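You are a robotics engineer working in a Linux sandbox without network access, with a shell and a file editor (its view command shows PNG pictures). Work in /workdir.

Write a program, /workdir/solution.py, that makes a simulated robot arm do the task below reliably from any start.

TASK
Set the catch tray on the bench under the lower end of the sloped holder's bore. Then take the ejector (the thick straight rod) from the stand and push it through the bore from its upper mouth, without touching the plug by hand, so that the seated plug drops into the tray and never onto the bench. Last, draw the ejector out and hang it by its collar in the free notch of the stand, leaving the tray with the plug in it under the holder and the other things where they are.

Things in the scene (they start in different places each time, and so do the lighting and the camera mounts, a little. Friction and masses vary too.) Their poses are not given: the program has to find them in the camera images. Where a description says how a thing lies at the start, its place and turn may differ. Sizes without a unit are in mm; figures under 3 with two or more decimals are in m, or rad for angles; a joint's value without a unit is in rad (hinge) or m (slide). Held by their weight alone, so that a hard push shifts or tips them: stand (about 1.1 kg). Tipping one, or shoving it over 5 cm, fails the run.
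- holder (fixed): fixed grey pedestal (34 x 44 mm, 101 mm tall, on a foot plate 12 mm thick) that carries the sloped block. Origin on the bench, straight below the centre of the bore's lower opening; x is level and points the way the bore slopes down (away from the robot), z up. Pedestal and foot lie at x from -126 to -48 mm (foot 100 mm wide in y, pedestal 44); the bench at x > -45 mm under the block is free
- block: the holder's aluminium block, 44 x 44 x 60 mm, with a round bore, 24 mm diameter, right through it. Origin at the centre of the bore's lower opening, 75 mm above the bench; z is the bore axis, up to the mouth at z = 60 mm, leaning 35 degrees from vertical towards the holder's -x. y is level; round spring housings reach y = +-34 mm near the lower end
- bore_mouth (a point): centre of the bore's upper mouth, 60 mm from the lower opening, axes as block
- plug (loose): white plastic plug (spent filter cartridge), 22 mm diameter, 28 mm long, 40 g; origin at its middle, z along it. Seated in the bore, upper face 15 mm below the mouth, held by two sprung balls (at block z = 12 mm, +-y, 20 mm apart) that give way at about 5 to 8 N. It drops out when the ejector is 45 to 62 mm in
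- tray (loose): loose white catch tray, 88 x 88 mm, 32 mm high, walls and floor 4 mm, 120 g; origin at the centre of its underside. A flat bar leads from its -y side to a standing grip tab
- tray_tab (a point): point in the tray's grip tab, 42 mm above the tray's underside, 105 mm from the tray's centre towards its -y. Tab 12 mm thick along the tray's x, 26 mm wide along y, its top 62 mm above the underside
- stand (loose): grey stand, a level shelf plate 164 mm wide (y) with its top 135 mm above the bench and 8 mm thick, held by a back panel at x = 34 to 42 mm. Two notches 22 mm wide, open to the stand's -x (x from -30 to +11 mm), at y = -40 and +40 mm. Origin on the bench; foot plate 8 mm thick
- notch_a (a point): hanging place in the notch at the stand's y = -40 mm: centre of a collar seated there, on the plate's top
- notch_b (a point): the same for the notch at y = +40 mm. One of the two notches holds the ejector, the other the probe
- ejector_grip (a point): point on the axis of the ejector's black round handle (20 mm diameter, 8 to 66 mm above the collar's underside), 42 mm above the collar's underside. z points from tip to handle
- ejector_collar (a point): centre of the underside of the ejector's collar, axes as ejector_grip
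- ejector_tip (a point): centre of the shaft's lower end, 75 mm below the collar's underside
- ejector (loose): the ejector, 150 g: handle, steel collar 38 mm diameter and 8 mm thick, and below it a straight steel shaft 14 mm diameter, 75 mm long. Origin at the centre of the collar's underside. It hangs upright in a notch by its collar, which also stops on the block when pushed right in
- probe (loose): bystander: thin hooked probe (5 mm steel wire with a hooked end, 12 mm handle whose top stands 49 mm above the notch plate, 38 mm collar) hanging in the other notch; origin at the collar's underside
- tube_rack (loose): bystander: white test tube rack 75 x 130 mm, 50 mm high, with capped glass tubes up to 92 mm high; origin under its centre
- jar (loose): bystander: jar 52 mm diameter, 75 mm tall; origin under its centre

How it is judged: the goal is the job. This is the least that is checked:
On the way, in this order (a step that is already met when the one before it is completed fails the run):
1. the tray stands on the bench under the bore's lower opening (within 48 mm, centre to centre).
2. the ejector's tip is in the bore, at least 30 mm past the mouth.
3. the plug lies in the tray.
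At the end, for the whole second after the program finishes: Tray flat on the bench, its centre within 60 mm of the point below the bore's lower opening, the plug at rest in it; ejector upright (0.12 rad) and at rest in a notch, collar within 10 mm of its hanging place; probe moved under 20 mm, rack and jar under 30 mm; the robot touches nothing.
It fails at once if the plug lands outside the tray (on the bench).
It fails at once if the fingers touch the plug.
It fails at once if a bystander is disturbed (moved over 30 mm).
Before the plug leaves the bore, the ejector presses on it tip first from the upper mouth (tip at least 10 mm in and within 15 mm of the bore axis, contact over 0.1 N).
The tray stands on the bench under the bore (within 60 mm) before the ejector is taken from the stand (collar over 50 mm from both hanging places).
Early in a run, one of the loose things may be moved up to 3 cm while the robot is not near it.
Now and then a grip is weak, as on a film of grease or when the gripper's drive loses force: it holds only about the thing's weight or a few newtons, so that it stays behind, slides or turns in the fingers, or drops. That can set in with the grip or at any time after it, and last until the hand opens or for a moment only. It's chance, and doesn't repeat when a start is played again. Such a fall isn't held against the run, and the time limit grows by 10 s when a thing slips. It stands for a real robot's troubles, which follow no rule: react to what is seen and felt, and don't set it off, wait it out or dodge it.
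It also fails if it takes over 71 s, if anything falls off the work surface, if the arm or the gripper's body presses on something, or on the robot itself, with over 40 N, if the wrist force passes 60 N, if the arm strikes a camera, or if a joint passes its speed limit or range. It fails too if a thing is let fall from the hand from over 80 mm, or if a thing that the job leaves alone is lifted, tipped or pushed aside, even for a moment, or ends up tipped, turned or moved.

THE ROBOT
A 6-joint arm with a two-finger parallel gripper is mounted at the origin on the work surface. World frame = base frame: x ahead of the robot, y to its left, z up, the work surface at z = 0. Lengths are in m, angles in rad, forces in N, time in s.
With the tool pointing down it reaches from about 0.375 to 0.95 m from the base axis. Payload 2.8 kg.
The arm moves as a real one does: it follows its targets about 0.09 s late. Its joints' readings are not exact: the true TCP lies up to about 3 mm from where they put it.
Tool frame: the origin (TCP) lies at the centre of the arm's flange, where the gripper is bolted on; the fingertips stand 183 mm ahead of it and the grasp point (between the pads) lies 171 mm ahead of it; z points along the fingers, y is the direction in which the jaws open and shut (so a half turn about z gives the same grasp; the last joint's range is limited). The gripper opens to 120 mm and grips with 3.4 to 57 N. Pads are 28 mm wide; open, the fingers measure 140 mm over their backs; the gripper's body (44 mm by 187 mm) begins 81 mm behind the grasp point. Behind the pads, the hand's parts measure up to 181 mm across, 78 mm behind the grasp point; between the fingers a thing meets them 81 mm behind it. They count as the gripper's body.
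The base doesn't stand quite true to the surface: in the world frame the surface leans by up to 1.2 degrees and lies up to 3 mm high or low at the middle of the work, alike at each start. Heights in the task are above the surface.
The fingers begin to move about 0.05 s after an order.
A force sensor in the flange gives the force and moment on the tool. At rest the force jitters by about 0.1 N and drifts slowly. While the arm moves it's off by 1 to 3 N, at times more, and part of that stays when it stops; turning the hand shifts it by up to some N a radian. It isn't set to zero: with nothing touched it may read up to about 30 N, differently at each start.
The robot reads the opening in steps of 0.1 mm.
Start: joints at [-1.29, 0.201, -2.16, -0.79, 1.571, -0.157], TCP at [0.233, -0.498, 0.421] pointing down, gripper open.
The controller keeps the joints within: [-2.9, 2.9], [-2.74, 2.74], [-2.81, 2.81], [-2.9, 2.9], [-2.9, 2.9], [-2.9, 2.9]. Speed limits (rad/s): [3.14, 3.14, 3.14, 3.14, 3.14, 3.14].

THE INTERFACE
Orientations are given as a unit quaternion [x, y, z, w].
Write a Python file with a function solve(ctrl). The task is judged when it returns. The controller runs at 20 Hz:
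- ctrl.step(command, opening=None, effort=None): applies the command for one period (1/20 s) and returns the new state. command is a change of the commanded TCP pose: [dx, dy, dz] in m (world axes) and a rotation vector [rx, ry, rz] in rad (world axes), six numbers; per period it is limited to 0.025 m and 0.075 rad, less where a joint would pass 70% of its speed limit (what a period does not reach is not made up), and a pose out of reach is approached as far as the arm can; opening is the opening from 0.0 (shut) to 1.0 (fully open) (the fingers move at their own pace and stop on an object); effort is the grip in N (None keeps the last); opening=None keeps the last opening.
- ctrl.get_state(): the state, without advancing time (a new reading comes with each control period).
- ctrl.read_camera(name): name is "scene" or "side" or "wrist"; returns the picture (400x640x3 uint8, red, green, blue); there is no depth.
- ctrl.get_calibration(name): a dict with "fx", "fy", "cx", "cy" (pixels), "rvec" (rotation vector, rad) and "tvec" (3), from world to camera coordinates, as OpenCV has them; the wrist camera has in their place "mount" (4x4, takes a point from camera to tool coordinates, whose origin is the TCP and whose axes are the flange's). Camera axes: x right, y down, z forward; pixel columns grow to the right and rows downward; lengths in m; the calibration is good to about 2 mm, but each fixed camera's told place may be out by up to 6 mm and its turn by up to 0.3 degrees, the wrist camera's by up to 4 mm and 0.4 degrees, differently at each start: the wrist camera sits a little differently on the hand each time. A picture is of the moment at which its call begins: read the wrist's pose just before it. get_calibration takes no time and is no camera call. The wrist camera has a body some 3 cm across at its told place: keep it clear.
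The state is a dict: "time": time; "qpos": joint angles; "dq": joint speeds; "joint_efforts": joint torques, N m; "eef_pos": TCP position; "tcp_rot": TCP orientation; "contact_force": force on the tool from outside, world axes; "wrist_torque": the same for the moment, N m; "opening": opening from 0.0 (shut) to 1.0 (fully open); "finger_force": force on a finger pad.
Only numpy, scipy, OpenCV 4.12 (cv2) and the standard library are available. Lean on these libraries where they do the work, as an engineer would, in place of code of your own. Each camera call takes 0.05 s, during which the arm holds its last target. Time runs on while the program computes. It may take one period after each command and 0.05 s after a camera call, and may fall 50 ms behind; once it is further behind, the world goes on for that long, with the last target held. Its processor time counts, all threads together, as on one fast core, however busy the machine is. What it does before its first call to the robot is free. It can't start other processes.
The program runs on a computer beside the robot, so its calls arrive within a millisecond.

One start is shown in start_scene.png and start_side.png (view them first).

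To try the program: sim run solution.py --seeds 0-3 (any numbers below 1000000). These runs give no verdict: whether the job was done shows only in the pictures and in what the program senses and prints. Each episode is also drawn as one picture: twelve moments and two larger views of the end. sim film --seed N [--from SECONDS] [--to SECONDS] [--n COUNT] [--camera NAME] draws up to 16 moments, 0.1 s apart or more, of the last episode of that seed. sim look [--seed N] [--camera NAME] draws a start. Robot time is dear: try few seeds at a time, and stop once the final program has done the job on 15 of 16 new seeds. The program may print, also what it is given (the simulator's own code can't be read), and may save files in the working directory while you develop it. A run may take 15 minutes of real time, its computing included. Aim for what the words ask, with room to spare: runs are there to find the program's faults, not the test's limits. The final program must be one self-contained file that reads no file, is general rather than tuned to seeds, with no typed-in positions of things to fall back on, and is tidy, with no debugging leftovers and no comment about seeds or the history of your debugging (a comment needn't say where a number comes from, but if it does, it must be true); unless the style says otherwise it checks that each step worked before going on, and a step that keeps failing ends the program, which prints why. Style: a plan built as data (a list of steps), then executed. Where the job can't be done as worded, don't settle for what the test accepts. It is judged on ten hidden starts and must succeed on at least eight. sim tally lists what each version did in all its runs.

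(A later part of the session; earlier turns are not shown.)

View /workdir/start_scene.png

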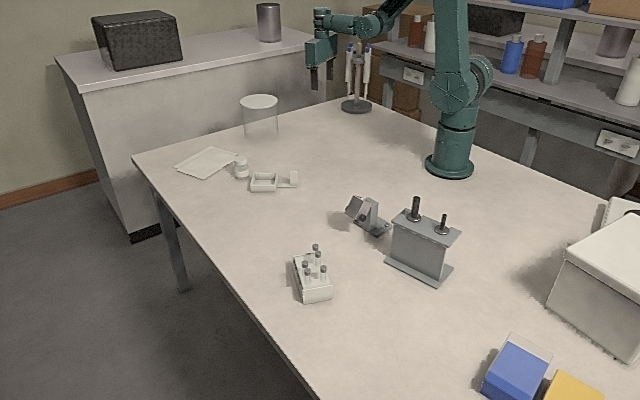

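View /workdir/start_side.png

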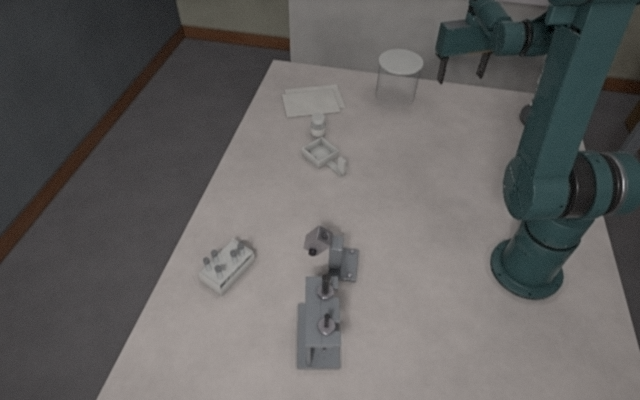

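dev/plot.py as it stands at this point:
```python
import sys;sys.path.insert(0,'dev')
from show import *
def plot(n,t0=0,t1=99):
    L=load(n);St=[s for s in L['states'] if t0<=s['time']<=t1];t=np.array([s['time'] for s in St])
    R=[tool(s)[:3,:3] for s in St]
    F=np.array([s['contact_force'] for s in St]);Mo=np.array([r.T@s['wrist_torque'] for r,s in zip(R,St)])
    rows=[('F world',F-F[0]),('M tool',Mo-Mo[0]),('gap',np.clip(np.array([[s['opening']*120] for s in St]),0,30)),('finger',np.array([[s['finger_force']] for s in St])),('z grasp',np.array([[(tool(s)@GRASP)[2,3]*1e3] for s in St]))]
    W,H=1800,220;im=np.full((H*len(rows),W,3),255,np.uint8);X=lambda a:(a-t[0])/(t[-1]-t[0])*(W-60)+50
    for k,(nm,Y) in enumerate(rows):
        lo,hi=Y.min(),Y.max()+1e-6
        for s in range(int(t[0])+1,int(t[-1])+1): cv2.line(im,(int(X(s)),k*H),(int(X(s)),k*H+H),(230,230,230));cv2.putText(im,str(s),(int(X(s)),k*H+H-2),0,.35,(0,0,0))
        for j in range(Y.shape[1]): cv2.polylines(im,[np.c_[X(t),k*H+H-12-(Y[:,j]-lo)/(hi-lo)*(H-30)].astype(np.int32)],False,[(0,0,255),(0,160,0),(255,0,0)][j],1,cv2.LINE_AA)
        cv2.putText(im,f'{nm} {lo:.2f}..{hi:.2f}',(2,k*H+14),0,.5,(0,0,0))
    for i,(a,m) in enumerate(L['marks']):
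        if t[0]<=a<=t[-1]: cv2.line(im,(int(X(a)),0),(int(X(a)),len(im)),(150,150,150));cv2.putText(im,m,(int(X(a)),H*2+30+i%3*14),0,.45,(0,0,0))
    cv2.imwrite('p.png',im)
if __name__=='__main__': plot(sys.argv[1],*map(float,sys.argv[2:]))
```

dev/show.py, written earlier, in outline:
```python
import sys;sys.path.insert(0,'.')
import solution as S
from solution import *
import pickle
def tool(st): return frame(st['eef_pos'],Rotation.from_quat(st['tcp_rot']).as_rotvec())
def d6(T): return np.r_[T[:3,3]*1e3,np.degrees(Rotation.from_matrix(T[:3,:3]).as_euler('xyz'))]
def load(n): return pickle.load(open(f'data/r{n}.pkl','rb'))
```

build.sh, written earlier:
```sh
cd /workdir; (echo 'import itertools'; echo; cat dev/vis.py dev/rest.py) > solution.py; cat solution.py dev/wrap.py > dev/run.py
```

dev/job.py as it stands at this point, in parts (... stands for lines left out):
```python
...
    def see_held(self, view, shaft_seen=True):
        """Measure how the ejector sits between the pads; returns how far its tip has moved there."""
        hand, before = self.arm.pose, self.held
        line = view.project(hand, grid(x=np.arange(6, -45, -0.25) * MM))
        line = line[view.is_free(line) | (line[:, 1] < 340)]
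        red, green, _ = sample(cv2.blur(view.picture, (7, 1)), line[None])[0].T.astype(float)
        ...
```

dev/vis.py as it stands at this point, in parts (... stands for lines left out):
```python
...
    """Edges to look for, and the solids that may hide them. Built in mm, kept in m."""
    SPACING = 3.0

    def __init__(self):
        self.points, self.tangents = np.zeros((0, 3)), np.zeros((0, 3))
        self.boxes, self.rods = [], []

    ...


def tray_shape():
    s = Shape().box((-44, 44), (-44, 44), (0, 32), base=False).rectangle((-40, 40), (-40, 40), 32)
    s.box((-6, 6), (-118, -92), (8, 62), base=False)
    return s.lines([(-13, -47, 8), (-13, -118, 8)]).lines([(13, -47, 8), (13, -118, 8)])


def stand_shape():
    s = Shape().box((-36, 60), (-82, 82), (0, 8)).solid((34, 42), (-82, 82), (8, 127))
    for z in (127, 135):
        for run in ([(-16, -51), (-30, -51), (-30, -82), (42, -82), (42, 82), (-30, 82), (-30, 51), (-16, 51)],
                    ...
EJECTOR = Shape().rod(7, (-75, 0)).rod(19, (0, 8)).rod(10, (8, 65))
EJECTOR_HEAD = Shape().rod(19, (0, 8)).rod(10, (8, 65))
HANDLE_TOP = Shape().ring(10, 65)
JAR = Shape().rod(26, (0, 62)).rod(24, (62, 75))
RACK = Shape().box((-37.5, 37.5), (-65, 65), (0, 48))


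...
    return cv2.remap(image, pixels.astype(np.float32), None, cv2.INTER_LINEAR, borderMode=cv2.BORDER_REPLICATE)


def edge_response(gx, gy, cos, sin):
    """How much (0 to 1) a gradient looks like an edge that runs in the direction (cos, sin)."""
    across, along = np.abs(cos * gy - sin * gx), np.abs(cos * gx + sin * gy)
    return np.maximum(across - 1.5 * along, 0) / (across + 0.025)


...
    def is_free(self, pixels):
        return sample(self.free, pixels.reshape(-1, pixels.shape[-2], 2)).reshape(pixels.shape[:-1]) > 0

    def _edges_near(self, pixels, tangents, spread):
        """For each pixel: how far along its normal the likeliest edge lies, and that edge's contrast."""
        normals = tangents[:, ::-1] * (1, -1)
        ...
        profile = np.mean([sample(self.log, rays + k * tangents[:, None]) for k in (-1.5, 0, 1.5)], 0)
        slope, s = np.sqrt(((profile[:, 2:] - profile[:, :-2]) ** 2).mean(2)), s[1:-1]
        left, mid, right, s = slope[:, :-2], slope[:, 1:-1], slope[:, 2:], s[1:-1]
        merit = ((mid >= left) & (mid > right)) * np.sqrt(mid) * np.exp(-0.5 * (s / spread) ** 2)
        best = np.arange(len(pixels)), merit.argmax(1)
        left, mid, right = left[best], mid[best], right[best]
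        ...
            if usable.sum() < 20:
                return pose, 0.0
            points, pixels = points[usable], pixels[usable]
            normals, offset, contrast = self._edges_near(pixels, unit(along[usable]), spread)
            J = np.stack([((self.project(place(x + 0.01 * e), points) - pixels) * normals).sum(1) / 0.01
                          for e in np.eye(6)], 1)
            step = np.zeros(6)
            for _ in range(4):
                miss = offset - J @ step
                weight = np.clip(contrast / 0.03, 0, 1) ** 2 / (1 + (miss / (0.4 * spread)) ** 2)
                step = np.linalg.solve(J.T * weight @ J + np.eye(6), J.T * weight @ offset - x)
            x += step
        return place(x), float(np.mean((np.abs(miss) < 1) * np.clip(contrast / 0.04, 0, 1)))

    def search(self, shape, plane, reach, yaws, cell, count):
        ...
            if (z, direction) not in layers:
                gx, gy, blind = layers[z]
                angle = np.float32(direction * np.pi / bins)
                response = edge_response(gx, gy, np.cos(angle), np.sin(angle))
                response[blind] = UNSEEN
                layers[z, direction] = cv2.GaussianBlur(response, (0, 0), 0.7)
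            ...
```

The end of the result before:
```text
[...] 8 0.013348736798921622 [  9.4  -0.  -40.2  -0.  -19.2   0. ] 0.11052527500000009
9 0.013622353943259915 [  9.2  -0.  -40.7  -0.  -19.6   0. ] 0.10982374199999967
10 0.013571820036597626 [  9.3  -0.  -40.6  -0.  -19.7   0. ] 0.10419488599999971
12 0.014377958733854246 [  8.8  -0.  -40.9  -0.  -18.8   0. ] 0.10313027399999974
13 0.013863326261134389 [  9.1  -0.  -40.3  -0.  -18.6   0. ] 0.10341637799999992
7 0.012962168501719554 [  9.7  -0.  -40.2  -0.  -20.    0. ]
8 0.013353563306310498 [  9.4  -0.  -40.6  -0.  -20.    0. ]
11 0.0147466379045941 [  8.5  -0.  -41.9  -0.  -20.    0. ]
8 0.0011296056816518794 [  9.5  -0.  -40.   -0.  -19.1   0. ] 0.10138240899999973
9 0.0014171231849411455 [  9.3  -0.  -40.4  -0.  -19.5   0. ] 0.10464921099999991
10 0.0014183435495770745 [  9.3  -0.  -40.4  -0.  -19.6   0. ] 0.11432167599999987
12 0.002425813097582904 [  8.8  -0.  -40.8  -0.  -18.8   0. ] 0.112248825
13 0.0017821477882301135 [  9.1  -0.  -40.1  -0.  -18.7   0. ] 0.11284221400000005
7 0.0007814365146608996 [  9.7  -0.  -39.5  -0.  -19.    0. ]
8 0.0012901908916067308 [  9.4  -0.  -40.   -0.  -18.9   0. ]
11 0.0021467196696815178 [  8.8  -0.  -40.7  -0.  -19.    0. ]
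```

```bash
cd /workdir; sed -i 's/np.arange(6, -45, -0.25)/np.arange(6, -62, -0.25)/' dev/job.py; sh dev/build.sh; time sim run dev/run.py --seeds 1-4
```

```text
seed 1: ran (68.28 s, 2.18 s of it while the program computed)
  peaks (forces smoothed over 0.04 s; joint_speed as a share of its limit): {'wrist_N': 28.38, 'joint_speed': 0.59}
  printed:
    33.0 s, hang it in its notch: the ejector's tip missed the notch
    36.4 s, put the ejector back: the ejector's tip missed the notch
    40.4 s, put the ejector back: the ejector's tip missed the notch
    60.1 s, hang it in its notch: the ejector's tip missed the notch
    63.5 s, put the ejector back: the ejector's tip missed the notch
    67.0 s, put the ejector back: the ejector's tip missed the notch
    Giving up: 'put the ejector back' failed 4 times.
    log 4 calibrate_camera@0 find_fixtures@0 find_tray@3 grip_tray@5 carry_tray@8 release_tray@12 check_tray@14 find_ejector@16 grip_ejector@18 lift_ejector@20 bring_to_bore@22 enter_bore@24 push_plug@25 draw_out@27 hang_ejector@29 hang_ejector@33 hang_ejector@36 hang_ejector@40 release_ejector@43 find_ejector@45 grip_ejector@48 lift_ejector@51 hang_ejector@56 hang_ejector@60 hang_ejector@64
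seed 2: ran (47.03 s, 1.57 s of it while the program computed)
  peaks (forces smoothed over 0.04 s; joint_speed as a share of its limit): {'wrist_N': 18.42, 'joint_speed': 0.58}
  printed:
    32.4 s, hang it in its notch: the ejector's tip missed the notch
    35.7 s, put the ejector back: the ejector's tip missed the notch
    39.1 s, put the ejector back: the ejector's tip missed the notch
    42.4 s, put the ejector back: the ejector's tip missed the notch
    45.7 s, put the ejector back: the ejector's tip missed the notch
    Giving up: 'put the ejector back' failed 4 times.
    log 1 calibrate_camera@0 find_fixtures@0 find_tray@3 grip_tray@4 carry_tray@8 release_tray@12 check_tray@14 find_ejector@16 grip_ejector@18 lift_ejector@20 bring_to_bore@22 enter_bore@24 push_plug@25 draw_out@27 hang_ejector@28 hang_ejector@32 hang_ejector@36 hang_ejector@39 hang_ejector@42
seed 3: ran (48.33 s, 1.68 s of it while the program computed)
  peaks (forces smoothed over 0.04 s; joint_speed as a share of its limit): {'wrist_N': 9.89, 'joint_speed': 0.5}
  printed:
    32.5 s, hang it in its notch: the ejector's tip missed the notch
    Done: the plug is in the tray and the ejector hangs in its notch.
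    log 3 calibrate_camera@0 find_fixtures@0 find_tray@3 grip_tray@5 carry_tray@8 release_tray@11 check_tray@13 find_ejector@15 grip_ejector@17 lift_ejector@20 bring_to_bore@21 enter_bore@23 push_plug@25 draw_out@27 hang_ejector@28 hang_ejector@33 release_ejector@36 find_ejector@38 grip_ejector@39 release_ejector@42 check_ejector@44 check_plug@45
seed 4: ran (46.35 s, 1.6 s of it while the program computed)
  peaks (forces smoothed over 0.04 s; joint_speed as a share of its limit): {'wrist_N': 18.3, 'joint_speed': 0.5}
  printed:
    33.4 s, hang it in its notch: the ejector's tip missed the notch
    36.3 s, put the ejector back: the ejector's tip missed the notch
    39.2 s, put the ejector back: the ejector's tip missed the notch
    42.1 s, put the ejector back: the ejector's tip missed the notch
    45.0 s, put the ejector back: the ejector's tip missed the notch
    Giving up: 'put the ejector back' failed 4 times.
    log 2 calibrate_camera@0 find_fixtures@0 find_tray@3 grip_tray@5 carry_tray@8 release_tray@11 check_tray@14 find_ejector@16 grip_ejector@18 lift_ejector@20 bring_to_bore@22 enter_bore@24 push_plug@26 draw_out@28 hang_ejector@29 hang_ejector@33 hang_ejector@36 hang_ejector@39 hang_ejector@42
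seed 1 drawn, picture: /workdir/pics/film_10_1.png
seed 2 drawn, picture: /workdir/pics/film_10_2.png
seed 3 drawn, picture: /workdir/pics/film_10_3.png
seed 4 drawn, picture: /workdir/pics/film_10_4.png
4 run

real	0m47.840s
user	0m0.026s
sys	0m0.004s
```

```bash
cd /workdir; python3 dev/show.py 2 | awk '!s[$1 $4]++ || $1>10' | head -40 ; python3 dev/show.py 2 5 6 11 12 >/dev/null; python3 dev/plot.py 2 17 37
```

View /workdir/m.png

View /workdir/p.png

```text
0 0.0 calibrate_camera fingers [ 0.8 -2.9  1.1 -0.1 -0.  -0.1] 0.78 moved [ 0.8 -2.9  1.1]
1 2.2 find_fixtures STAND [420.9 295.2  -1.7   0.1   0.3   0.1] 0.61 moved [ 0.9  2.7 -1.7]
1 2.2 find_fixtures HOLDER [544.3 -64.8   0.1  -0.1   0.2 -15.1] 0.79 moved [-0.7  0.2  0.1]
1 2.2 find_fixtures RACK [724.5 214.1  -1.5   0.1  -0.3  -0.7] 0.74 moved [ 2.  -0.9 -1.5]
2 4.3 find_tray TRAY [ 448.3 -236.3   -2.4    0.     0.    97.4] 0.89 moved [-1.7  1.2 -2.4]
3 6.1 grip_tray TRAY [ 467.3 -233.4   -1.9   -0.2   -0.    97.4] 0.64 moved [-0.4  0.2 -1.9]
4 15.8 check_tray HOLDER [545.3 -65.3  -1.2  -0.5   0.1 -14.2] 0.83 moved [-0.9 -1.6 -1.2]
4 15.8 check_tray TRAY [562.4 -74.5  -1.9  -0.1   0.  -16.8] 0.65 moved [-2.4  0.5 -1.9]
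5 17.5 find_ejector STAND [429.5 296.6  -2.4   0.   -0.1   3.2] 0.56 moved [-0.3  1.2 -0. ]
5 17.5 find_ejector EJECTOR_HEAD [424.2 256.7 132.4   0.   -0.1   3.2] 0.49 moved [ 0.8  0.5 -0.2]
6 18.6 grip_ejector EJECTOR_HEAD [421.5 336.8 131.3   0.1  -0.    3.2] 0.71 moved [-2.  -0.3 -1. ]
7 20.6 lift_ejector EJECTOR_HEAD [417.5 336.3 153.7  -0.1   0.4   3.2] 0.77 moved [-1.2  0.  -0.2]
8 24.2 bring_to_bore EJECTOR [458.8 -42.1 203.8  -1.1 -34.9 -13.8] 0.79 moved [-0.  -0.1  0.2] inhand [  8.8  -0.1 -27.7  -0.3 -19.7  -0. ]
8 24.2 bring_to_bore HOLDER [544.9 -65.6  -2.3  -0.5  -0.1 -14.4] 0.79 moved [-0.1 -0.3 -0.7]
9 27.5 push_plug EJECTOR_HEAD [510.8 -55.3 127.5  -0.7 -35.3 -14. ] 0.83 moved [0.1 0.2 0. ]
10 28.0 draw_out EJECTOR_HEAD [500.  -52.1 146.   -0.7 -35.5 -14. ] 0.73 moved [ 0.   0.3 -0.4]
11 31.2 hang_ejector EJECTOR [373.6 332.6 225.9  -0.1   0.7   3.2] 0.9 moved [-0.2  0.2  0.3] inhand [  8.4   0.2 -27.8   0.  -18.8   0. ]
11 31.2 hang_ejector EJECTOR [373.2 332.6 225.1  -0.    0.9   3.2] 0.83 moved [-1.   0.2 -0.8] inhand [  8.3   0.2 -28.7   0.1 -18.6  -0. ]
11 31.2 hang_ejector EJECTOR [373.4 332.7 225.7  -0.1   0.6   3.2] 0.9 moved [1.6 0.3 2.9] inhand [  8.3   0.2 -28.    0.  -18.9   0. ]
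11 31.2 hang_ejector EJECTOR [372.8 332.7 224.3  -0.3  -1.5   3.2] 0.8 moved [-0.7  0.2  1.6] inhand [  8.2   0.3 -29.6  -0.2 -21.   -0. ]
11 31.2 hang_ejector STAND [425.5 296.1  -2.8  -0.   -0.1   1. ] 0.75 moved [-4.  -0.5 -0.4]
12 34.0 hang_ejector EJECTOR [372.1 332.9 226.   -0.1  -0.4   0.7] 0.89 moved [ 0.   0.2 -0.1] inhand [  8.5   0.2 -27.8   0.  -19.   -0. ]
12 34.0 hang_ejector EJECTOR [372.3 332.9 226.2  -0.1  -0.3   0.7] 0.93 moved [-0.3  0.2  0.1] inhand [  8.6   0.2 -27.6   0.  -18.9  -0. ]
12 34.0 hang_ejector EJECTOR [371.9 332.9 225.7  -0.1  -0.5   0.7] 0.88 moved [1.6 0.3 2.8] inhand [  8.4   0.2 -28.1   0.  -19.1   0. ]
12 34.0 hang_ejector EJECTOR [371.3 332.9 224.4  -0.2  -2.6   0.7] 0.8 moved [-0.6  0.3  1.6] inhand [  8.3   0.3 -29.5  -0.1 -21.2  -0. ]
12 34.0 hang_ejector STAND [426.2 296.2  -2.9   0.   -0.    1. ] 0.69 moved [ 0.7  0.1 -0.1]
13 37.0 hang_ejector EJECTOR [373.4 333.  224.8  -0.1   0.1   0.9] 0.88 moved [-0.1  0.2  0. ] inhand [  8.4   0.2 -27.8   0.1 -18.9   0. ]
13 37.0 hang_ejector EJECTOR [373.5 333.  224.9  -0.1   0.2   0.9] 0.89 moved [-0.5  0.2  0. ] inhand [  8.5   0.2 -27.7   0.1 -18.8  -0. ]
13 37.0 hang_ejector EJECTOR [373.2 333.  224.6  -0.1  -0.    0.9] 0.88 moved [1.6 0.3 2.8] inhand [  8.3   0.2 -28.1   0.  -19.1   0. ]
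13 37.0 hang_ejector EJECTOR [372.7 333.  223.4  -0.3  -1.9   0.9] 0.81 moved [-0.6  0.3  1.7] inhand [  8.2   0.3 -29.4  -0.1 -20.9  -0. ]
13 37.0 hang_ejector STAND [425.8 296.2  -2.8   0.    0.1   1.3] 0.69 moved [-0.4  0.   0.1]
14 39.9 hang_ejector EJECTOR [372.9 332.7 225.3  -0.1   0.1   1.2] 0.91 moved [0.1 0.2 0.1] inhand [  8.5   0.2 -27.7   0.1 -18.9   0. ]
14 39.9 hang_ejector EJECTOR [373.1 332.7 225.5  -0.    0.1   1.2] 0.91 moved [-0.3  0.1  0.2] inhand [  8.6   0.2 -27.5   0.1 -18.8  -0. ]
14 39.9 hang_ejector EJECTOR [372.7 332.7 225.   -0.1  -0.1   1.2] 0.9 moved [1.6 0.3 2.9] inhand [  8.4   0.2 -28.1   0.  -19.    0. ]
14 39.9 hang_ejector EJECTOR [372.1 332.8 223.8  -0.2  -2.1   1.2] 0.79 moved [-0.6  0.2  1.7] inhand [  8.2   0.3 -29.5  -0.1 -21.   -0. ]
14 39.9 hang_ejector STAND [426.  296.3  -2.9   0.    0.1   1. ] 0.77 moved [ 0.1  0.  -0.1]
15 42.8 hang_ejector EJECTOR [373.3 333.  225.2  -0.1   0.2   0.8] 0.92 moved [0.2 0.2 0.1] inhand [  8.6   0.2 -27.6   0.1 -18.6   0. ]
15 42.8 hang_ejector EJECTOR [373.4 333.  225.3  -0.1   0.2   0.8] 0.92 moved [-0.3  0.2  0.2] inhand [  8.7   0.2 -27.5   0.1 -18.6  -0. ]
15 42.8 hang_ejector EJECTOR [372.8 333.1 224.8  -0.1  -0.3   0.8] 0.85 moved [1.6 0.3 2.9] inhand [  8.3   0.2 -28.1   0.1 -19.1   0. ]
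15 42.8 hang_ejector EJECTOR [372.2 333.1 223.5  -0.3  -2.3   0.8] 0.79 moved [-0.7  0.3  1.6] inhand [  8.2   0.3 -29.6  -0.1 -21.1  -0. ]
```

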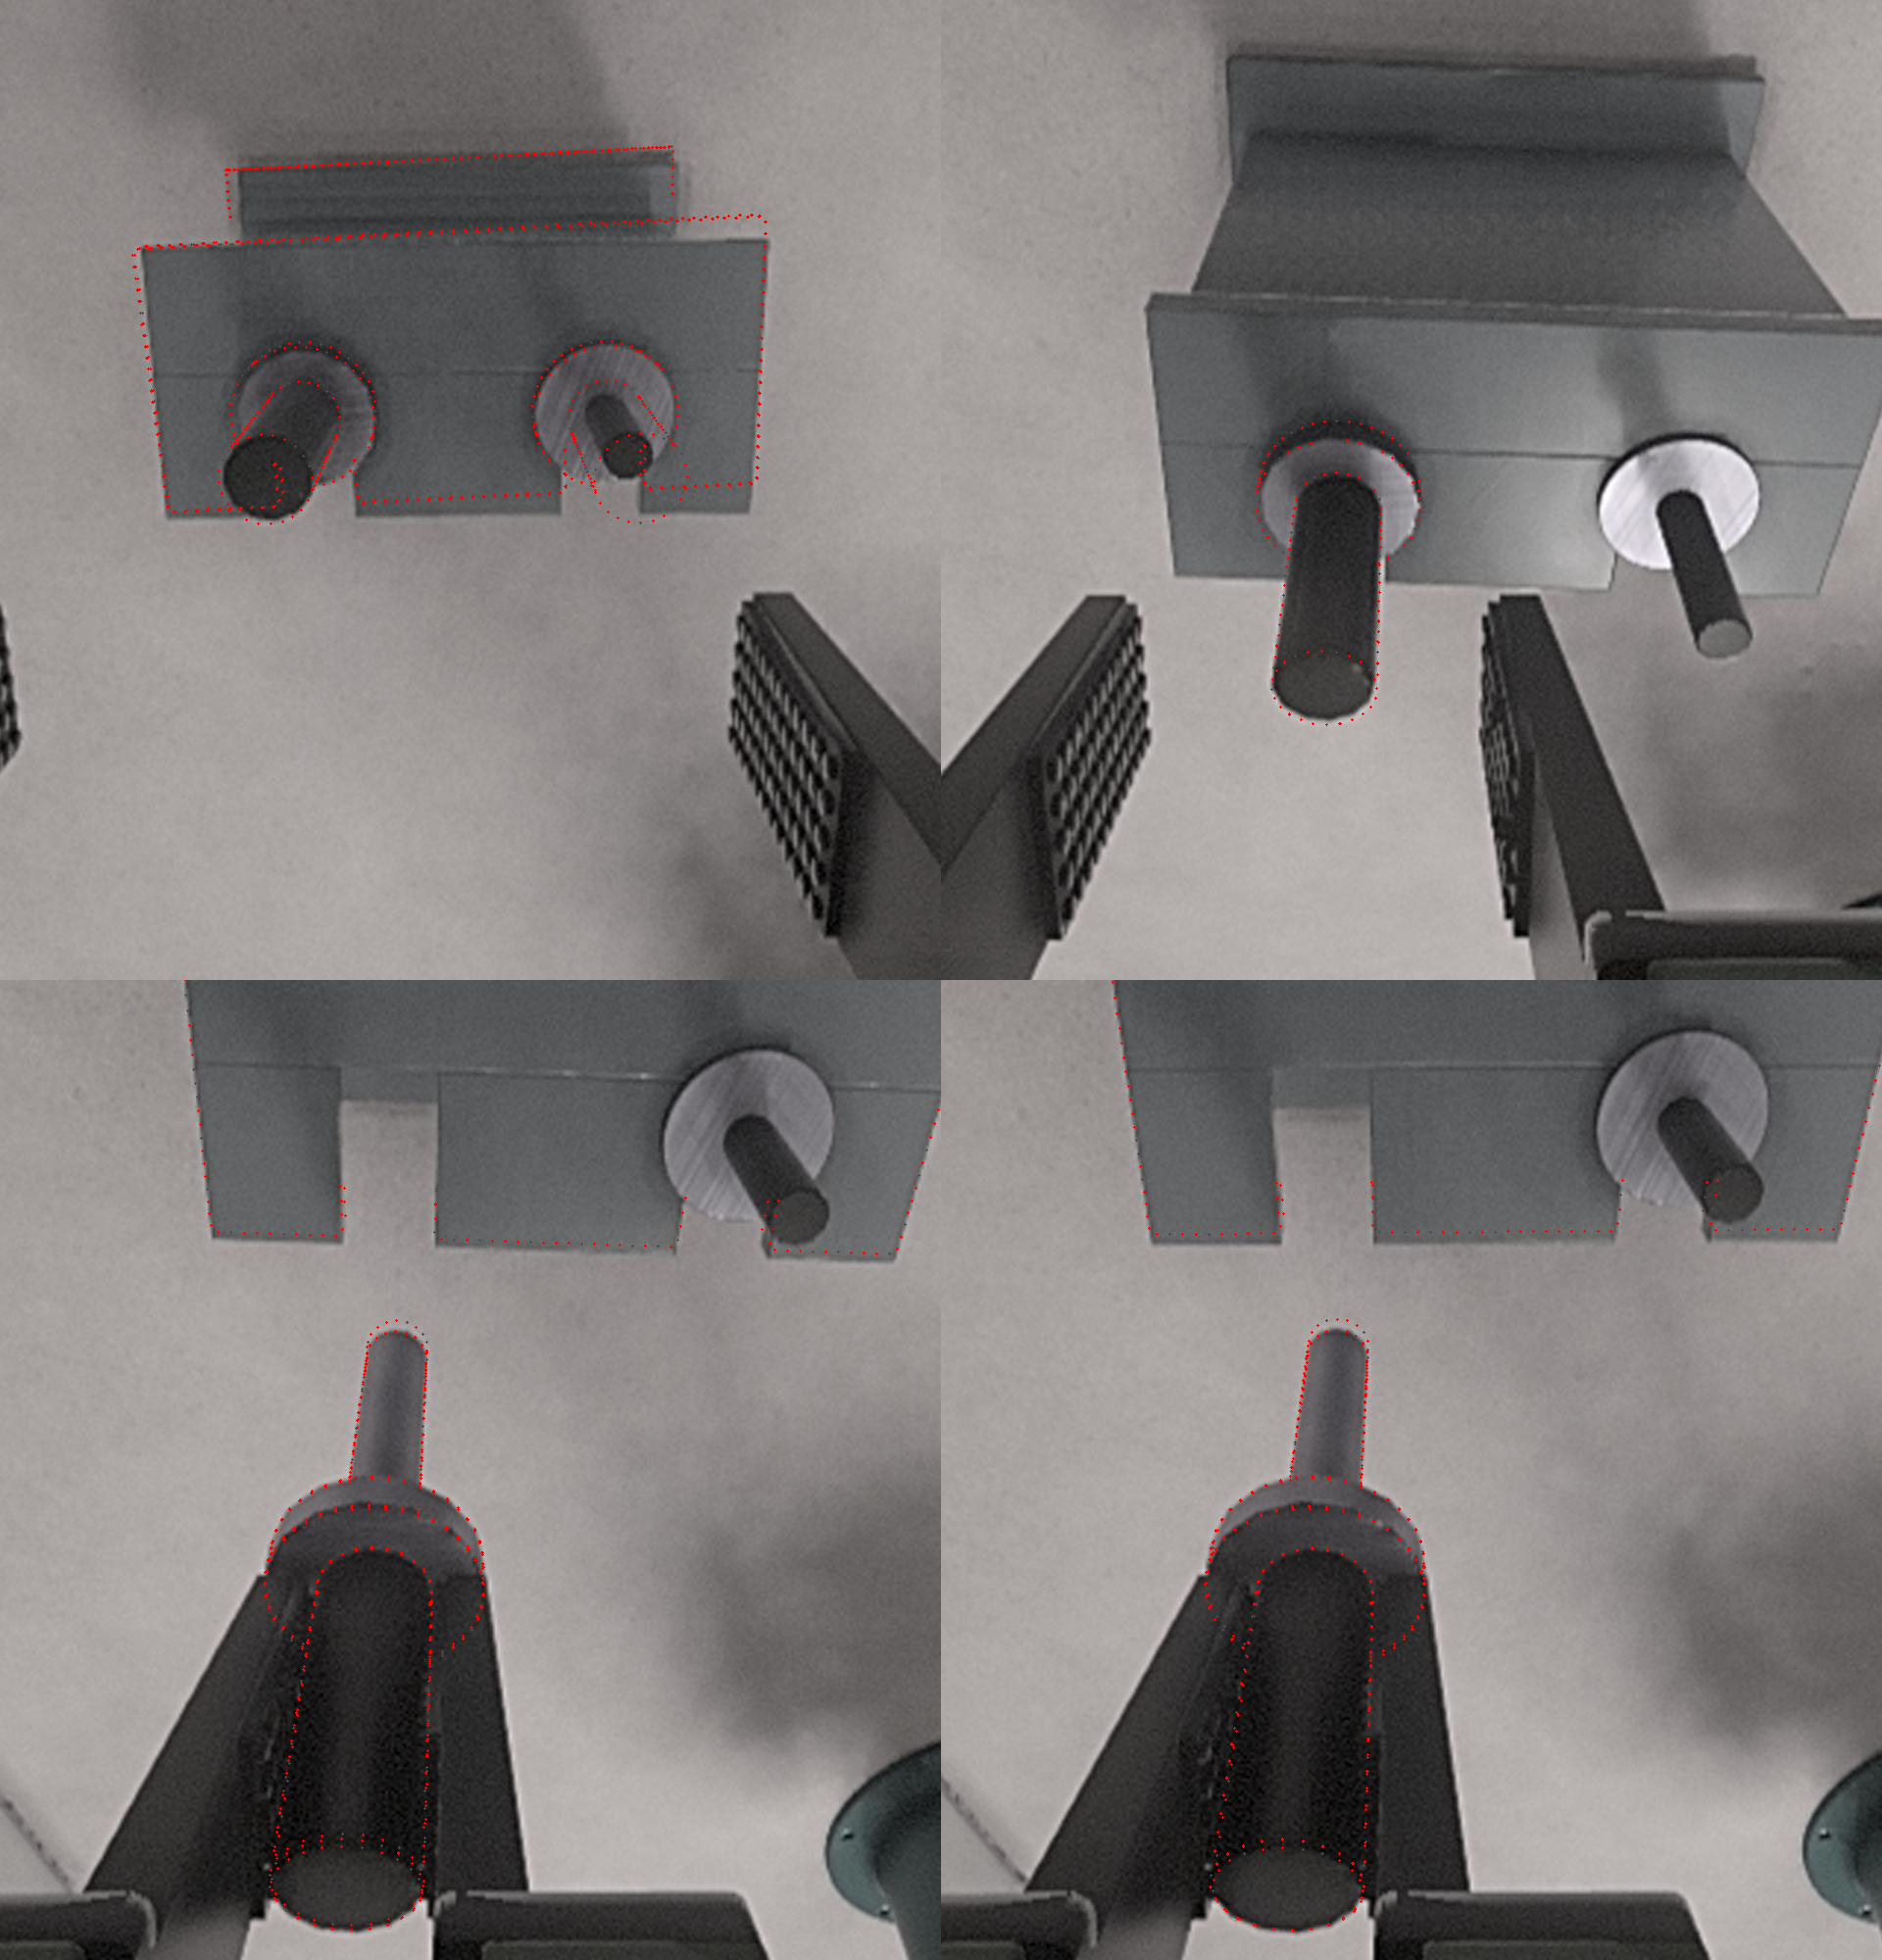

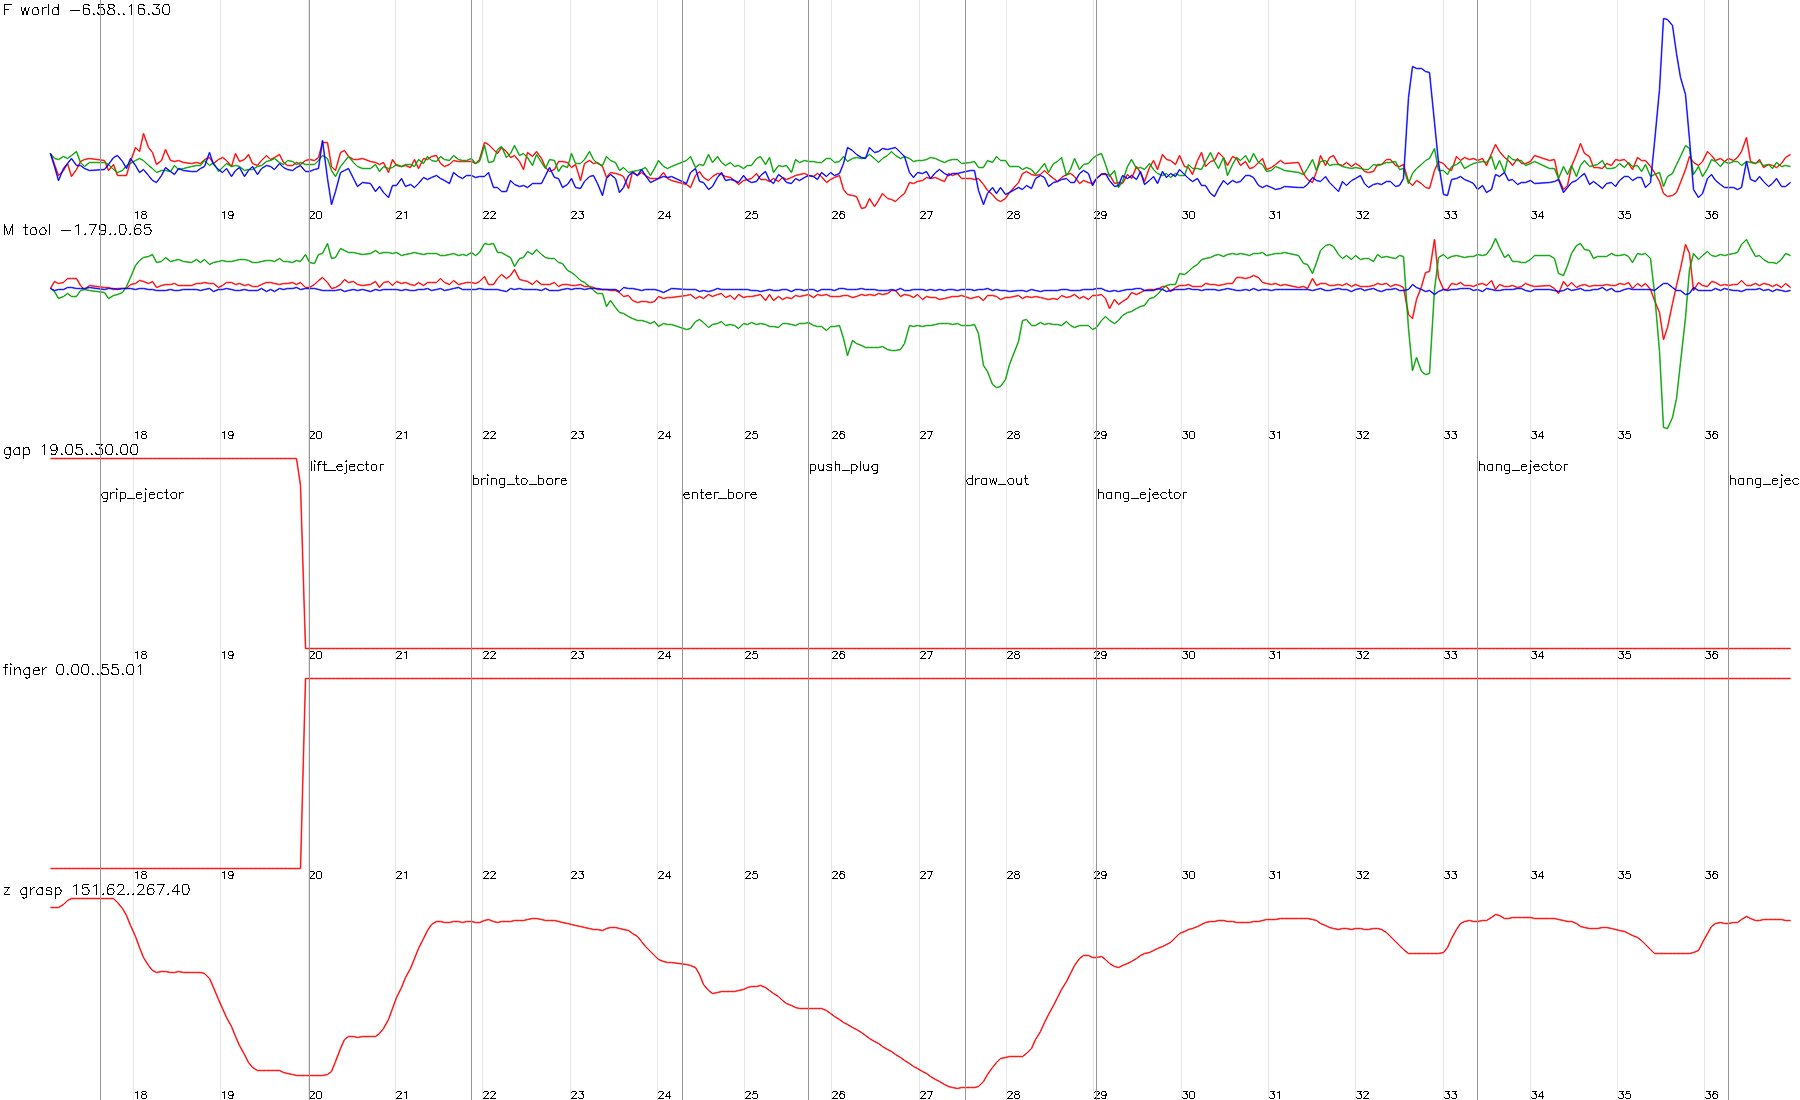

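```bash
cd /workdir; python3 - <<'E'
s=open('dev/vis.py').read()
s=s.replace('''    def __init__(self):
        self.points''','''    def __init__(self, contrast=0.06):
        self.contrast = contrast        # slope of log brightness, per pixel, of a good edge of this thing
        self.points''')
s=s.replace("s = Shape().box((-44, 44)","s = Shape(0.025).box((-44, 44)").replace("s = Shape().box((-36, 60)","s = Shape(0.12).box((-36, 60)").replace("JAR = Shape()","JAR = Shape(0.025)").replace("RACK = Shape()","RACK = Shape(0.025)")
s=s.replace("def edge_response(gx, gy, cos, sin)","def edge_response(gx, gy, cos, sin, contrast)").replace("(across + 0.025)","(across + contrast)")
s=s.replace("np.cos(angle), np.sin(angle))","np.cos(angle), np.sin(angle), shape.contrast)").replace("*along.T)","*along.T, shape.contrast / 2)")
s=s.replace("tangents, spread):","tangents, spread, contrast):").replace("np.sqrt(mid) *","mid / (mid + contrast) *").replace("unit(along[usable]), spread)","unit(along[usable]), spread, shape.contrast)")
s=s.replace("np.clip(contrast / 0.03, 0, 1) ** 2 / (1 + (miss / (0.4 * spread)) ** 2)","np.clip(contrast / shape.contrast, 0, 1) ** 2 / (1 + (miss / (0.5 * spread)) ** 2)")
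s=s.replace("np.clip(contrast / 0.04, 0, 1)","np.clip(contrast / (0.02 + shape.contrast / 2), 0, 1)")
open('dev/vis.py','w').write(s)
E
sh dev/build.sh; cat > dev/t7.py <<'E'
import sys;sys.path.insert(0,'dev')
from show import *
class C:
    def __init__(s,L): s.L=L;s.i=0
    def get_state(s): return s.L['views'][s.i][1]
    def read_camera(s,n): return s.L['views'][s.i][2]
    def get_calibration(s,n): return s.L['cal'][n]
if __name__=='__main__':
 for n in sys.argv[1:]:
  L=load(n);c=C(L);j=Job(c);j.calibrate_camera();j.arm.travel=lambda *a:None;c.i=1;j.find_fixtures();J=L['jobs'][-1];j.bench=J['bench']
  print('log',n,'survey',d6(j.stand@J['notch']),d6(j.holder@MOUTH),'ejector',d6([x for x in L['jobs'] if x['held'] is not None][0]['ejector']))
  seen=set()
  for c.i,(_,st,pic,cur) in enumerate(L['views']):
    if cur in seen: continue
    seen.add(cur);v=j.look()
    if cur in('find_ejector','grip_ejector','hang_ejector','check_ejector','lift_ejector'):
        try: T=j.find_again(v,'s',STAND,j.stand,.02);print('  ',c.i,cur,'notch',d6(T@J['notch']),v.fit(STAND,T,ON_BENCH)[1])
        except Exception as e: print(e)
    if cur in('check_tray','check_plug','bring_to_bore','draw_out'):
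        if cur in('bring_to_bore','draw_out'): v=v.without(EJECTOR,j.arm.pose@inv(grasp_at(GRIP_LEAN)))
        try: T=j.find_again(v,'s',HOLDER,j.holder,.012);print('  ',c.i,cur,'mouth',d6(T@MOUTH),v.fit(HOLDER,T,ON_BENCH)[1])
        except Exception as e: print(e)
E
python3 dev/t7.py 1 2 3 4; cat > dev/t8.py <<'E'
import sys;sys.path.insert(0,'dev')
from show import *
L=load(sys.argv[1]);M=L['marks']
for k,(t,m) in enumerate(M[:-1]):
    if m in sys.argv[2:]:
        J=L['jobs'][k+1];F=J['stand']@J['notch'] if m in('hang_ejector','release_ejector') else J['holder']@MOUTH
        held=J['held'] if J['held'] is not None else L['jobs'][k]['held']
        print(m)
        for s in [s for s in L['states'] if t<s['time']<=M[k+1][0]][::2]:
            p=d6(inv(F)@tool(s)@GRASP@held@shift(z=-SHAFT))
            if p[2]<30: print(round(s['time'],2),p,s['contact_force'])
        if m=='hang_ejector':break
E
python3 dev/t8.py 2 enter_bore push_plug draw_out hang_ejector
```

```text
log 1 survey [538.3 296.7 140.6   0.    0.4   8.8] [564.7  61.2 119.6  -0.1 -34.9 -14.1] ejector [536.1 299.1 129.2  -0.    0.9   8.7]
   4 check_tray mouth [563.9  64.  121.   -0.7 -35.3 -13.6] 0.7986032366752625
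   5 find_ejector notch [541.6 298.8 130.4   0.   -0.4   8.6] 0.5990924835205078
   6 grip_ejector notch [541.7 299.1 131.5  -0.1   0.1   8.6] 0.7491816878318787
   7 lift_ejector notch [541.3 299.1 131.8  -0.1  -0.1   8.6] 0.7440402507781982
   8 bring_to_bore mouth [564.2  63.3 120.7  -0.4 -35.1 -14.5] 0.832448422908783
   10 draw_out mouth [564.4  63.8 121.2  -0.5 -35.  -14.2] 0.7682015299797058
   11 hang_ejector notch [538.3 298.  131.5  -0.1  -0.    8.5] 0.4861760139465332
log 2 survey [421.  335.3 132.7   0.    0.    0.4] [511.7 -55.4 124.5  -0.2 -34.9 -15. ] ejector [421.4 336.8 131.2   0.1  -0.    3.2]
   4 check_tray mouth [512.1 -55.6 122.1  -0.7 -34.9 -13.9] 0.8490894436836243
   5 find_ejector notch [426.3 336.4 131.6  -0.1  -1.5   1.2] 0.6147833466529846
   6 grip_ejector notch [425.2 336.4 132.3  -0.1  -0.2   0.8] 0.6769435405731201
   7 lift_ejector notch [425.4 336.5 132.   -0.3   0.    0.7] 0.6412929892539978
   8 bring_to_bore mouth [511.4 -55.9 122.1  -0.4 -35.3 -14.1] 0.7931126356124878
   10 draw_out mouth [511.9 -55.8 123.1  -0.3 -35.2 -13.9] 0.8049888610839844
   11 hang_ejector notch [425.1 336.2 132.3   0.    0.2   0.8] 0.5944657325744629
log 3 survey [566.9 343.5 133.6  -0.2   0.3   9.3] [566.4  43.2 118.1  -0.2 -35.1   2.4] ejector [564.  346.7 128.2  -0.2  -0.6   9.7]
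   4 check_tray mouth [565.2  44.2 121.3  -0.  -35.1   2.9] 0.8673937916755676
   5 find_ejector notch [568.4 346.8 129.8  -0.2  -0.3   9.5] 0.5469719171524048
   6 grip_ejector notch [570.7 343.5 135.2  -0.1   0.    9.7] 0.6402624845504761
   7 lift_ejector notch [570.5 342.6 134.9   0.    0.1   9.5] 0.6425389647483826
   8 bring_to_bore mouth [564.8  44.2 119.9  -0.2 -35.2   2.6] 0.797751784324646
   10 draw_out mouth [565.1  43.7 122.3  -0.5 -34.9   4.6] 0.6673646569252014
   11 hang_ejector notch [565.6 346.  129.3  -0.    0.1   9.7] 0.4631686806678772
   15 check_ejector notch [573.1 347.2 130.2  -0.1  -0.5  11.9] 0.5930261611938477
   16 check_plug mouth [564.9  44.5 120.7  -0.3 -35.1   2.9] 0.8648644089698792
log 4 survey [567.4 346.  133.1  -0.2   0.1   3.8] [639.4  67.3 123.6  -0.3 -34.9  15.7] ejector [565.2 348.8 128.5  -0.2  -0.4   3.9]
   4 check_tray mouth [642.3  67.8 120.9  -0.4 -34.9  15.6] 0.769188642501831
   5 find_ejector notch [570.1 348.5 130.   -0.1  -0.4   3.9] 0.732514500617981
   6 grip_ejector notch [570.2 348.7 130.9  -0.1  -0.    3.9] 0.6293354630470276
   7 lift_ejector notch [570.  348.6 130.9  -0.1  -0.1   3.8] 0.6722051501274109
   8 bring_to_bore mouth [641.   67.6 119.7  -0.2 -35.   15.3] 0.7164368033409119
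   10 draw_out mouth [640.7  66.7 122.4  -0.7 -34.9  17.9] 0.6394208669662476
   11 hang_ejector notch [568.9 348.2 131.2   0.1   0.2   4.3] 0.5914170145988464
enter_bore
24.33 [ 0.5 -0.2 22.8  0.1  0.4  0.2] [-15.1  -1.9  -6.7]
24.43 [ 1.6 -0.1 20.1  0.1  0.1  0.2] [-14.1  -2.8  -4.9]
24.53 [-3.1 -0.4 10.8  0.   0.3  0.2] [-14.3  -2.6  -6.6]
24.63 [-6.3 -0.3  6.   0.   0.6  0.1] [-14.2  -2.2  -7.1]
24.73 [-4.6 -0.3  6.4 -0.   0.3  0.1] [-14.   -2.2  -5.4]
24.83 [-4.8 -0.3  6.3 -0.   0.4  0. ] [-14.4  -2.3  -6.2]
24.93 [-3.7 -0.3  6.2 -0.   0.3 -0. ] [-15.2  -2.6  -6.6]
25.03 [ 0.3 -0.5  6.2 -0.  -0.  -0. ] [-14.6  -2.6  -6.3]
25.13 [ 2.3 -0.5  6.1 -0.1 -0.2 -0.1] [-13.9  -1.8  -6.5]
25.23 [ 4.7 -0.7  4.1 -0.1 -0.5 -0.1] [-14.6  -2.5  -5.3]
25.33 [ 3.9 -0.7 -0.4 -0.1 -0.4 -0.1] [-14.5  -3.5  -6.7]
25.43 [ 3.4 -0.7 -4.9 -0.1 -0.3 -0.1] [-14.4  -2.7  -5.9]
25.53 [ 2.9 -0.3 -9.  -0.  -0.2 -0. ] [-14.3  -3.4  -6.7]
25.63 [  2.4   0.  -10.9  -0.   -0.2  -0. ] [-14.   -2.3  -6.4]
25.73 [  2.9   0.3 -10.8  -0.   -0.2  -0. ] [-14.1  -2.1  -5.8]
push_plug
25.78 [  2.8   0.1 -10.8  -0.   -0.2   0. ] [-14.3  -2.1  -5.9]
25.88 [  3.6   0.3 -11.3  -0.   -0.3   0. ] [-14.3  -2.2  -5.4]
25.98 [  3.6   0.2 -14.9  -0.   -0.3   0. ] [-14.6  -1.8  -5.4]
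26.08 [  3.2   0.2 -19.3  -0.   -0.3   0. ] [-14.2  -2.1  -5.5]
26.18 [  3.7   0.1 -23.1  -0.   -0.3   0. ] [-16.3  -2.1  -2.4]
26.28 [  3.5   0.1 -27.1  -0.   -0.3   0. ] [-16.6  -1.6  -3.2]
26.38 [  3.2   0.1 -31.2  -0.   -0.3   0. ] [-17.9  -1.6  -3.7]
26.48 [  3.1   0.1 -35.3  -0.   -0.3   0. ] [-17.9  -1.8  -2.9]
26.58 [  3.1   0.1 -39.3  -0.   -0.3   0. ] [-16.3  -1.7  -2.5]
26.68 [  3.    0.1 -43.3  -0.   -0.3   0. ] [-17.1  -0.9  -2.5]
26.78 [  3.    0.1 -47.3  -0.1  -0.2   0. ] [-16.6  -1.8  -2.9]
26.88 [  2.6   0.2 -51.6  -0.1  -0.2   0. ] [-15.   -1.8  -5.4]
26.98 [  2.7   0.2 -55.5  -0.   -0.2   0. ] [-14.9  -2.   -5.4]
27.08 [  2.8   0.1 -59.5  -0.1  -0.2   0. ] [-14.4  -1.8  -5.2]
27.18 [  2.9   0.1 -63.4  -0.1  -0.2   0. ] [-14.4  -1.7  -5.4]
27.28 [  2.8   0.  -67.3  -0.1  -0.2   0. ] [-14.8  -2.2  -5.5]
27.38 [  2.5  -0.  -69.7  -0.1  -0.2   0. ] [-14.2  -1.9  -5.5]
27.48 [  2.8   0.  -69.8  -0.1  -0.2   0. ] [-14.5  -2.3  -5.4]
draw_out
27.58 [  2.5   0.  -70.1  -0.1  -0.2   0. ] [-14.5  -2.2  -5.2]
27.68 [  3.1  -0.1 -69.5  -0.1  -0.3   0. ] [-14.5  -2.8  -7.6]
27.78 [  4.3   0.  -61.6  -0.1  -0.4   0. ] [-16.   -1.9  -7.9]
27.88 [  4.6   0.2 -52.2  -0.1  -0.4   0. ] [-17.   -1.6  -7.9]
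27.98 [  4.6   0.2 -48.4  -0.1  -0.4   0. ] [-16.9  -2.   -8. ]
28.13 [  4.4   0.1 -48.2  -0.1  -0.4   0. ] [-15.   -2.7  -7.2]
28.23 [  3.5   0.1 -45.3  -0.1  -0.3   0. ] [-13.6  -2.9  -7. ]
28.33 [  3.2   0.3 -34.9  -0.1  -0.3   0. ] [-14.1  -3.6  -6.1]
28.43 [  4.1   0.3 -22.4  -0.1  -0.4   0. ] [-13.5  -2.3  -5.9]
28.53 [  4.3   0.3 -10.1  -0.1  -0.4   0. ] [-14.5  -2.3  -6.6]
28.63 [ 4.2  0.4  2.  -0.1 -0.4  0. ] [-14.3  -1.6  -6.2]
28.73 [ 4.2  0.5 14.1 -0.1 -0.4  0. ] [-13.8  -3.   -6.6]
28.83 [ 5.6  0.6 24.3 -0.1 -0.7  0. ] [-15.1  -3.1  -5.6]
28.93 [ 5.4  0.5 26.7 -0.1 -0.6  0. ] [-15.   -2.4  -5.5]
29.03 [ 4.1  0.6 26.3 -0.1 -0.4  0. ] [-14.4  -1.4  -6.1]
hang_ejector
29.08 [  68.2 -389.3   13.    -0.8  -34.6  -15. ] [-13.9  -1.2  -5.6]
29.18 [  63.2 -385.6    7.9   -0.8  -33.4  -14.7] [-14.   -3.9  -6.4]
29.28 [  54.8 -372.8    3.9   -0.9  -31.5  -14. ] [-15.   -5.2  -7. ]
29.38 [  47.3 -352.4    3.7   -1.2  -29.   -12.6] [-14.   -2.7  -6.1]
29.48 [  38.2 -326.4    4.6   -1.4  -26.   -10.9] [-13.   -3.   -6.2]
29.58 [  28.  -300.3    4.9   -1.6  -22.8   -9.2] [-14.8  -3.1  -6.8]
29.68 [  17.2 -275.     5.1   -1.8  -19.5   -7.6] [-12.4  -3.1  -5.9]
29.78 [   6.5 -250.4    5.5   -1.9  -16.3   -6. ] [-11.6  -3.8  -5.3]
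29.88 [  -4.5 -224.9    6.7   -1.8  -13.    -4.4] [-12.4  -4.   -5.5]
29.98 [ -13.5 -199.3   10.9   -1.5  -10.2   -2.9] [-11.7  -3.8  -5. ]
30.08 [ -24.7 -174.1   12.5   -1.2   -6.9   -1.4] [-13.2  -2.5  -6.1]
30.18 [ -35.4 -149.    14.3   -0.8   -3.7    0.1] [-12.3  -3.   -6.1]
30.28 [ -43.7 -124.1   16.2   -0.5   -1.2    1.3] [-13.   -2.2  -6.9]
30.38 [-49.3 -99.4  17.2  -0.2   0.3   2. ] [-12.3  -2.1  -8.3]
30.48 [-51.9 -74.8  17.4  -0.2   0.8   2.3] [-11.9  -1.7  -6.4]
30.58 [-54.1 -50.5  16.9  -0.3   1.    2.3] [-11.8  -2.5  -6.3]
30.68 [-56.1 -28.5  16.4  -0.3   1.2   2.4] [-12.9  -1.9  -6.4]
30.78 [-56.9 -13.4  16.3  -0.3   1.3   2.4] [-13.3  -2.3  -5.7]
30.88 [-55.2  -5.6  17.2  -0.3   1.1   2.3] [-12.5  -2.2  -7. ]
30.98 [-53.5  -4.1  18.   -0.2   0.9   2.3] [-13.4  -3.3  -6.9]
31.08 [-52.7  -3.4  18.5  -0.1   0.9   2.2] [-12.8  -2.7  -7.5]
31.18 [-52.   -3.   18.8  -0.1   0.8   2.2] [-12.7  -3.2  -7. ]
31.4 [-50.8  -2.   18.9  -0.1   0.7   2.2] [-13.9  -3.7  -7.2]
31.5 [-41.6   1.5  18.2   0.1   0.6   2.1] [-14.9  -1.9  -6. ]
31.6 [-19.3   3.1  15.8   0.2   0.2   1.1] [-11.7  -2.1  -6.5]
31.7 [-3.2  3.  13.1  0.1  0.   0.4] [-11.9  -2.6  -6.6]
31.8 [ 0.7  1.8 12.2  0.   0.   0.2] [-12.8  -2.4  -7.7]
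31.9 [ 1.2  1.4 12.4  0.  -0.   0.1] [-12.6  -2.8  -6.9]
32.0 [ 1.8  0.5 12.3 -0.  -0.   0. ] [-12.7  -2.8  -6.1]
32.1 [ 2.3 -0.4 12.3 -0.  -0.  -0.1] [-13.6  -3.1  -6.7]
32.2 [ 3.2 -0.3 12.5  0.  -0.1 -0.1] [-13.6  -2.5  -6.8]
32.3 [ 4.7  0.2 12.1  0.2 -0.5 -0.1] [-12.7  -2.5  -6.8]
32.4 [ 3.4 -0.4  7.5  0.1 -0.4 -0.1] [-12.2  -2.2  -6.5]
32.5 [ 2.1 -0.9  2.   0.  -0.2 -0.1] [-13.  -3.  -7.]
32.6 [ 1.9 -1.  -2.7  0.  -0.1 -0.1] [-14.9  -4.8   3.7]
32.7 [ 4.4  0.5 -2.7  0.3 -0.4 -0.2] [-14.7  -3.    7.1]
32.8 [ 4.5  0.4 -2.7  0.4 -0.4 -0.3] [-15.5  -1.9   6.8]
32.9 [ 4.1  0.1 -2.6  0.3 -0.3 -0.3] [-13.5  -0.6   0.7]
33.0 [-0.4 -4.2 -2.  -0.2  0.2 -0.2] [-12.7  -3.1  -8. ]
33.1 [ 0.4 -3.7  6.5 -0.2  0.1 -0.2] [-13.5  -2.7  -6.3]
33.2 [ 3.5 -2.2 15.5  0.  -0.3 -0.2] [-12.3  -2.1  -5.9]
33.3 [ 3.  -2.5 17.4  0.  -0.3 -0.2] [-12.2  -2.6  -6.4]
33.4 [ 2.3 -2.9 17.1 -0.  -0.2 -0.2] [-12.3  -2.3  -7.4]
```

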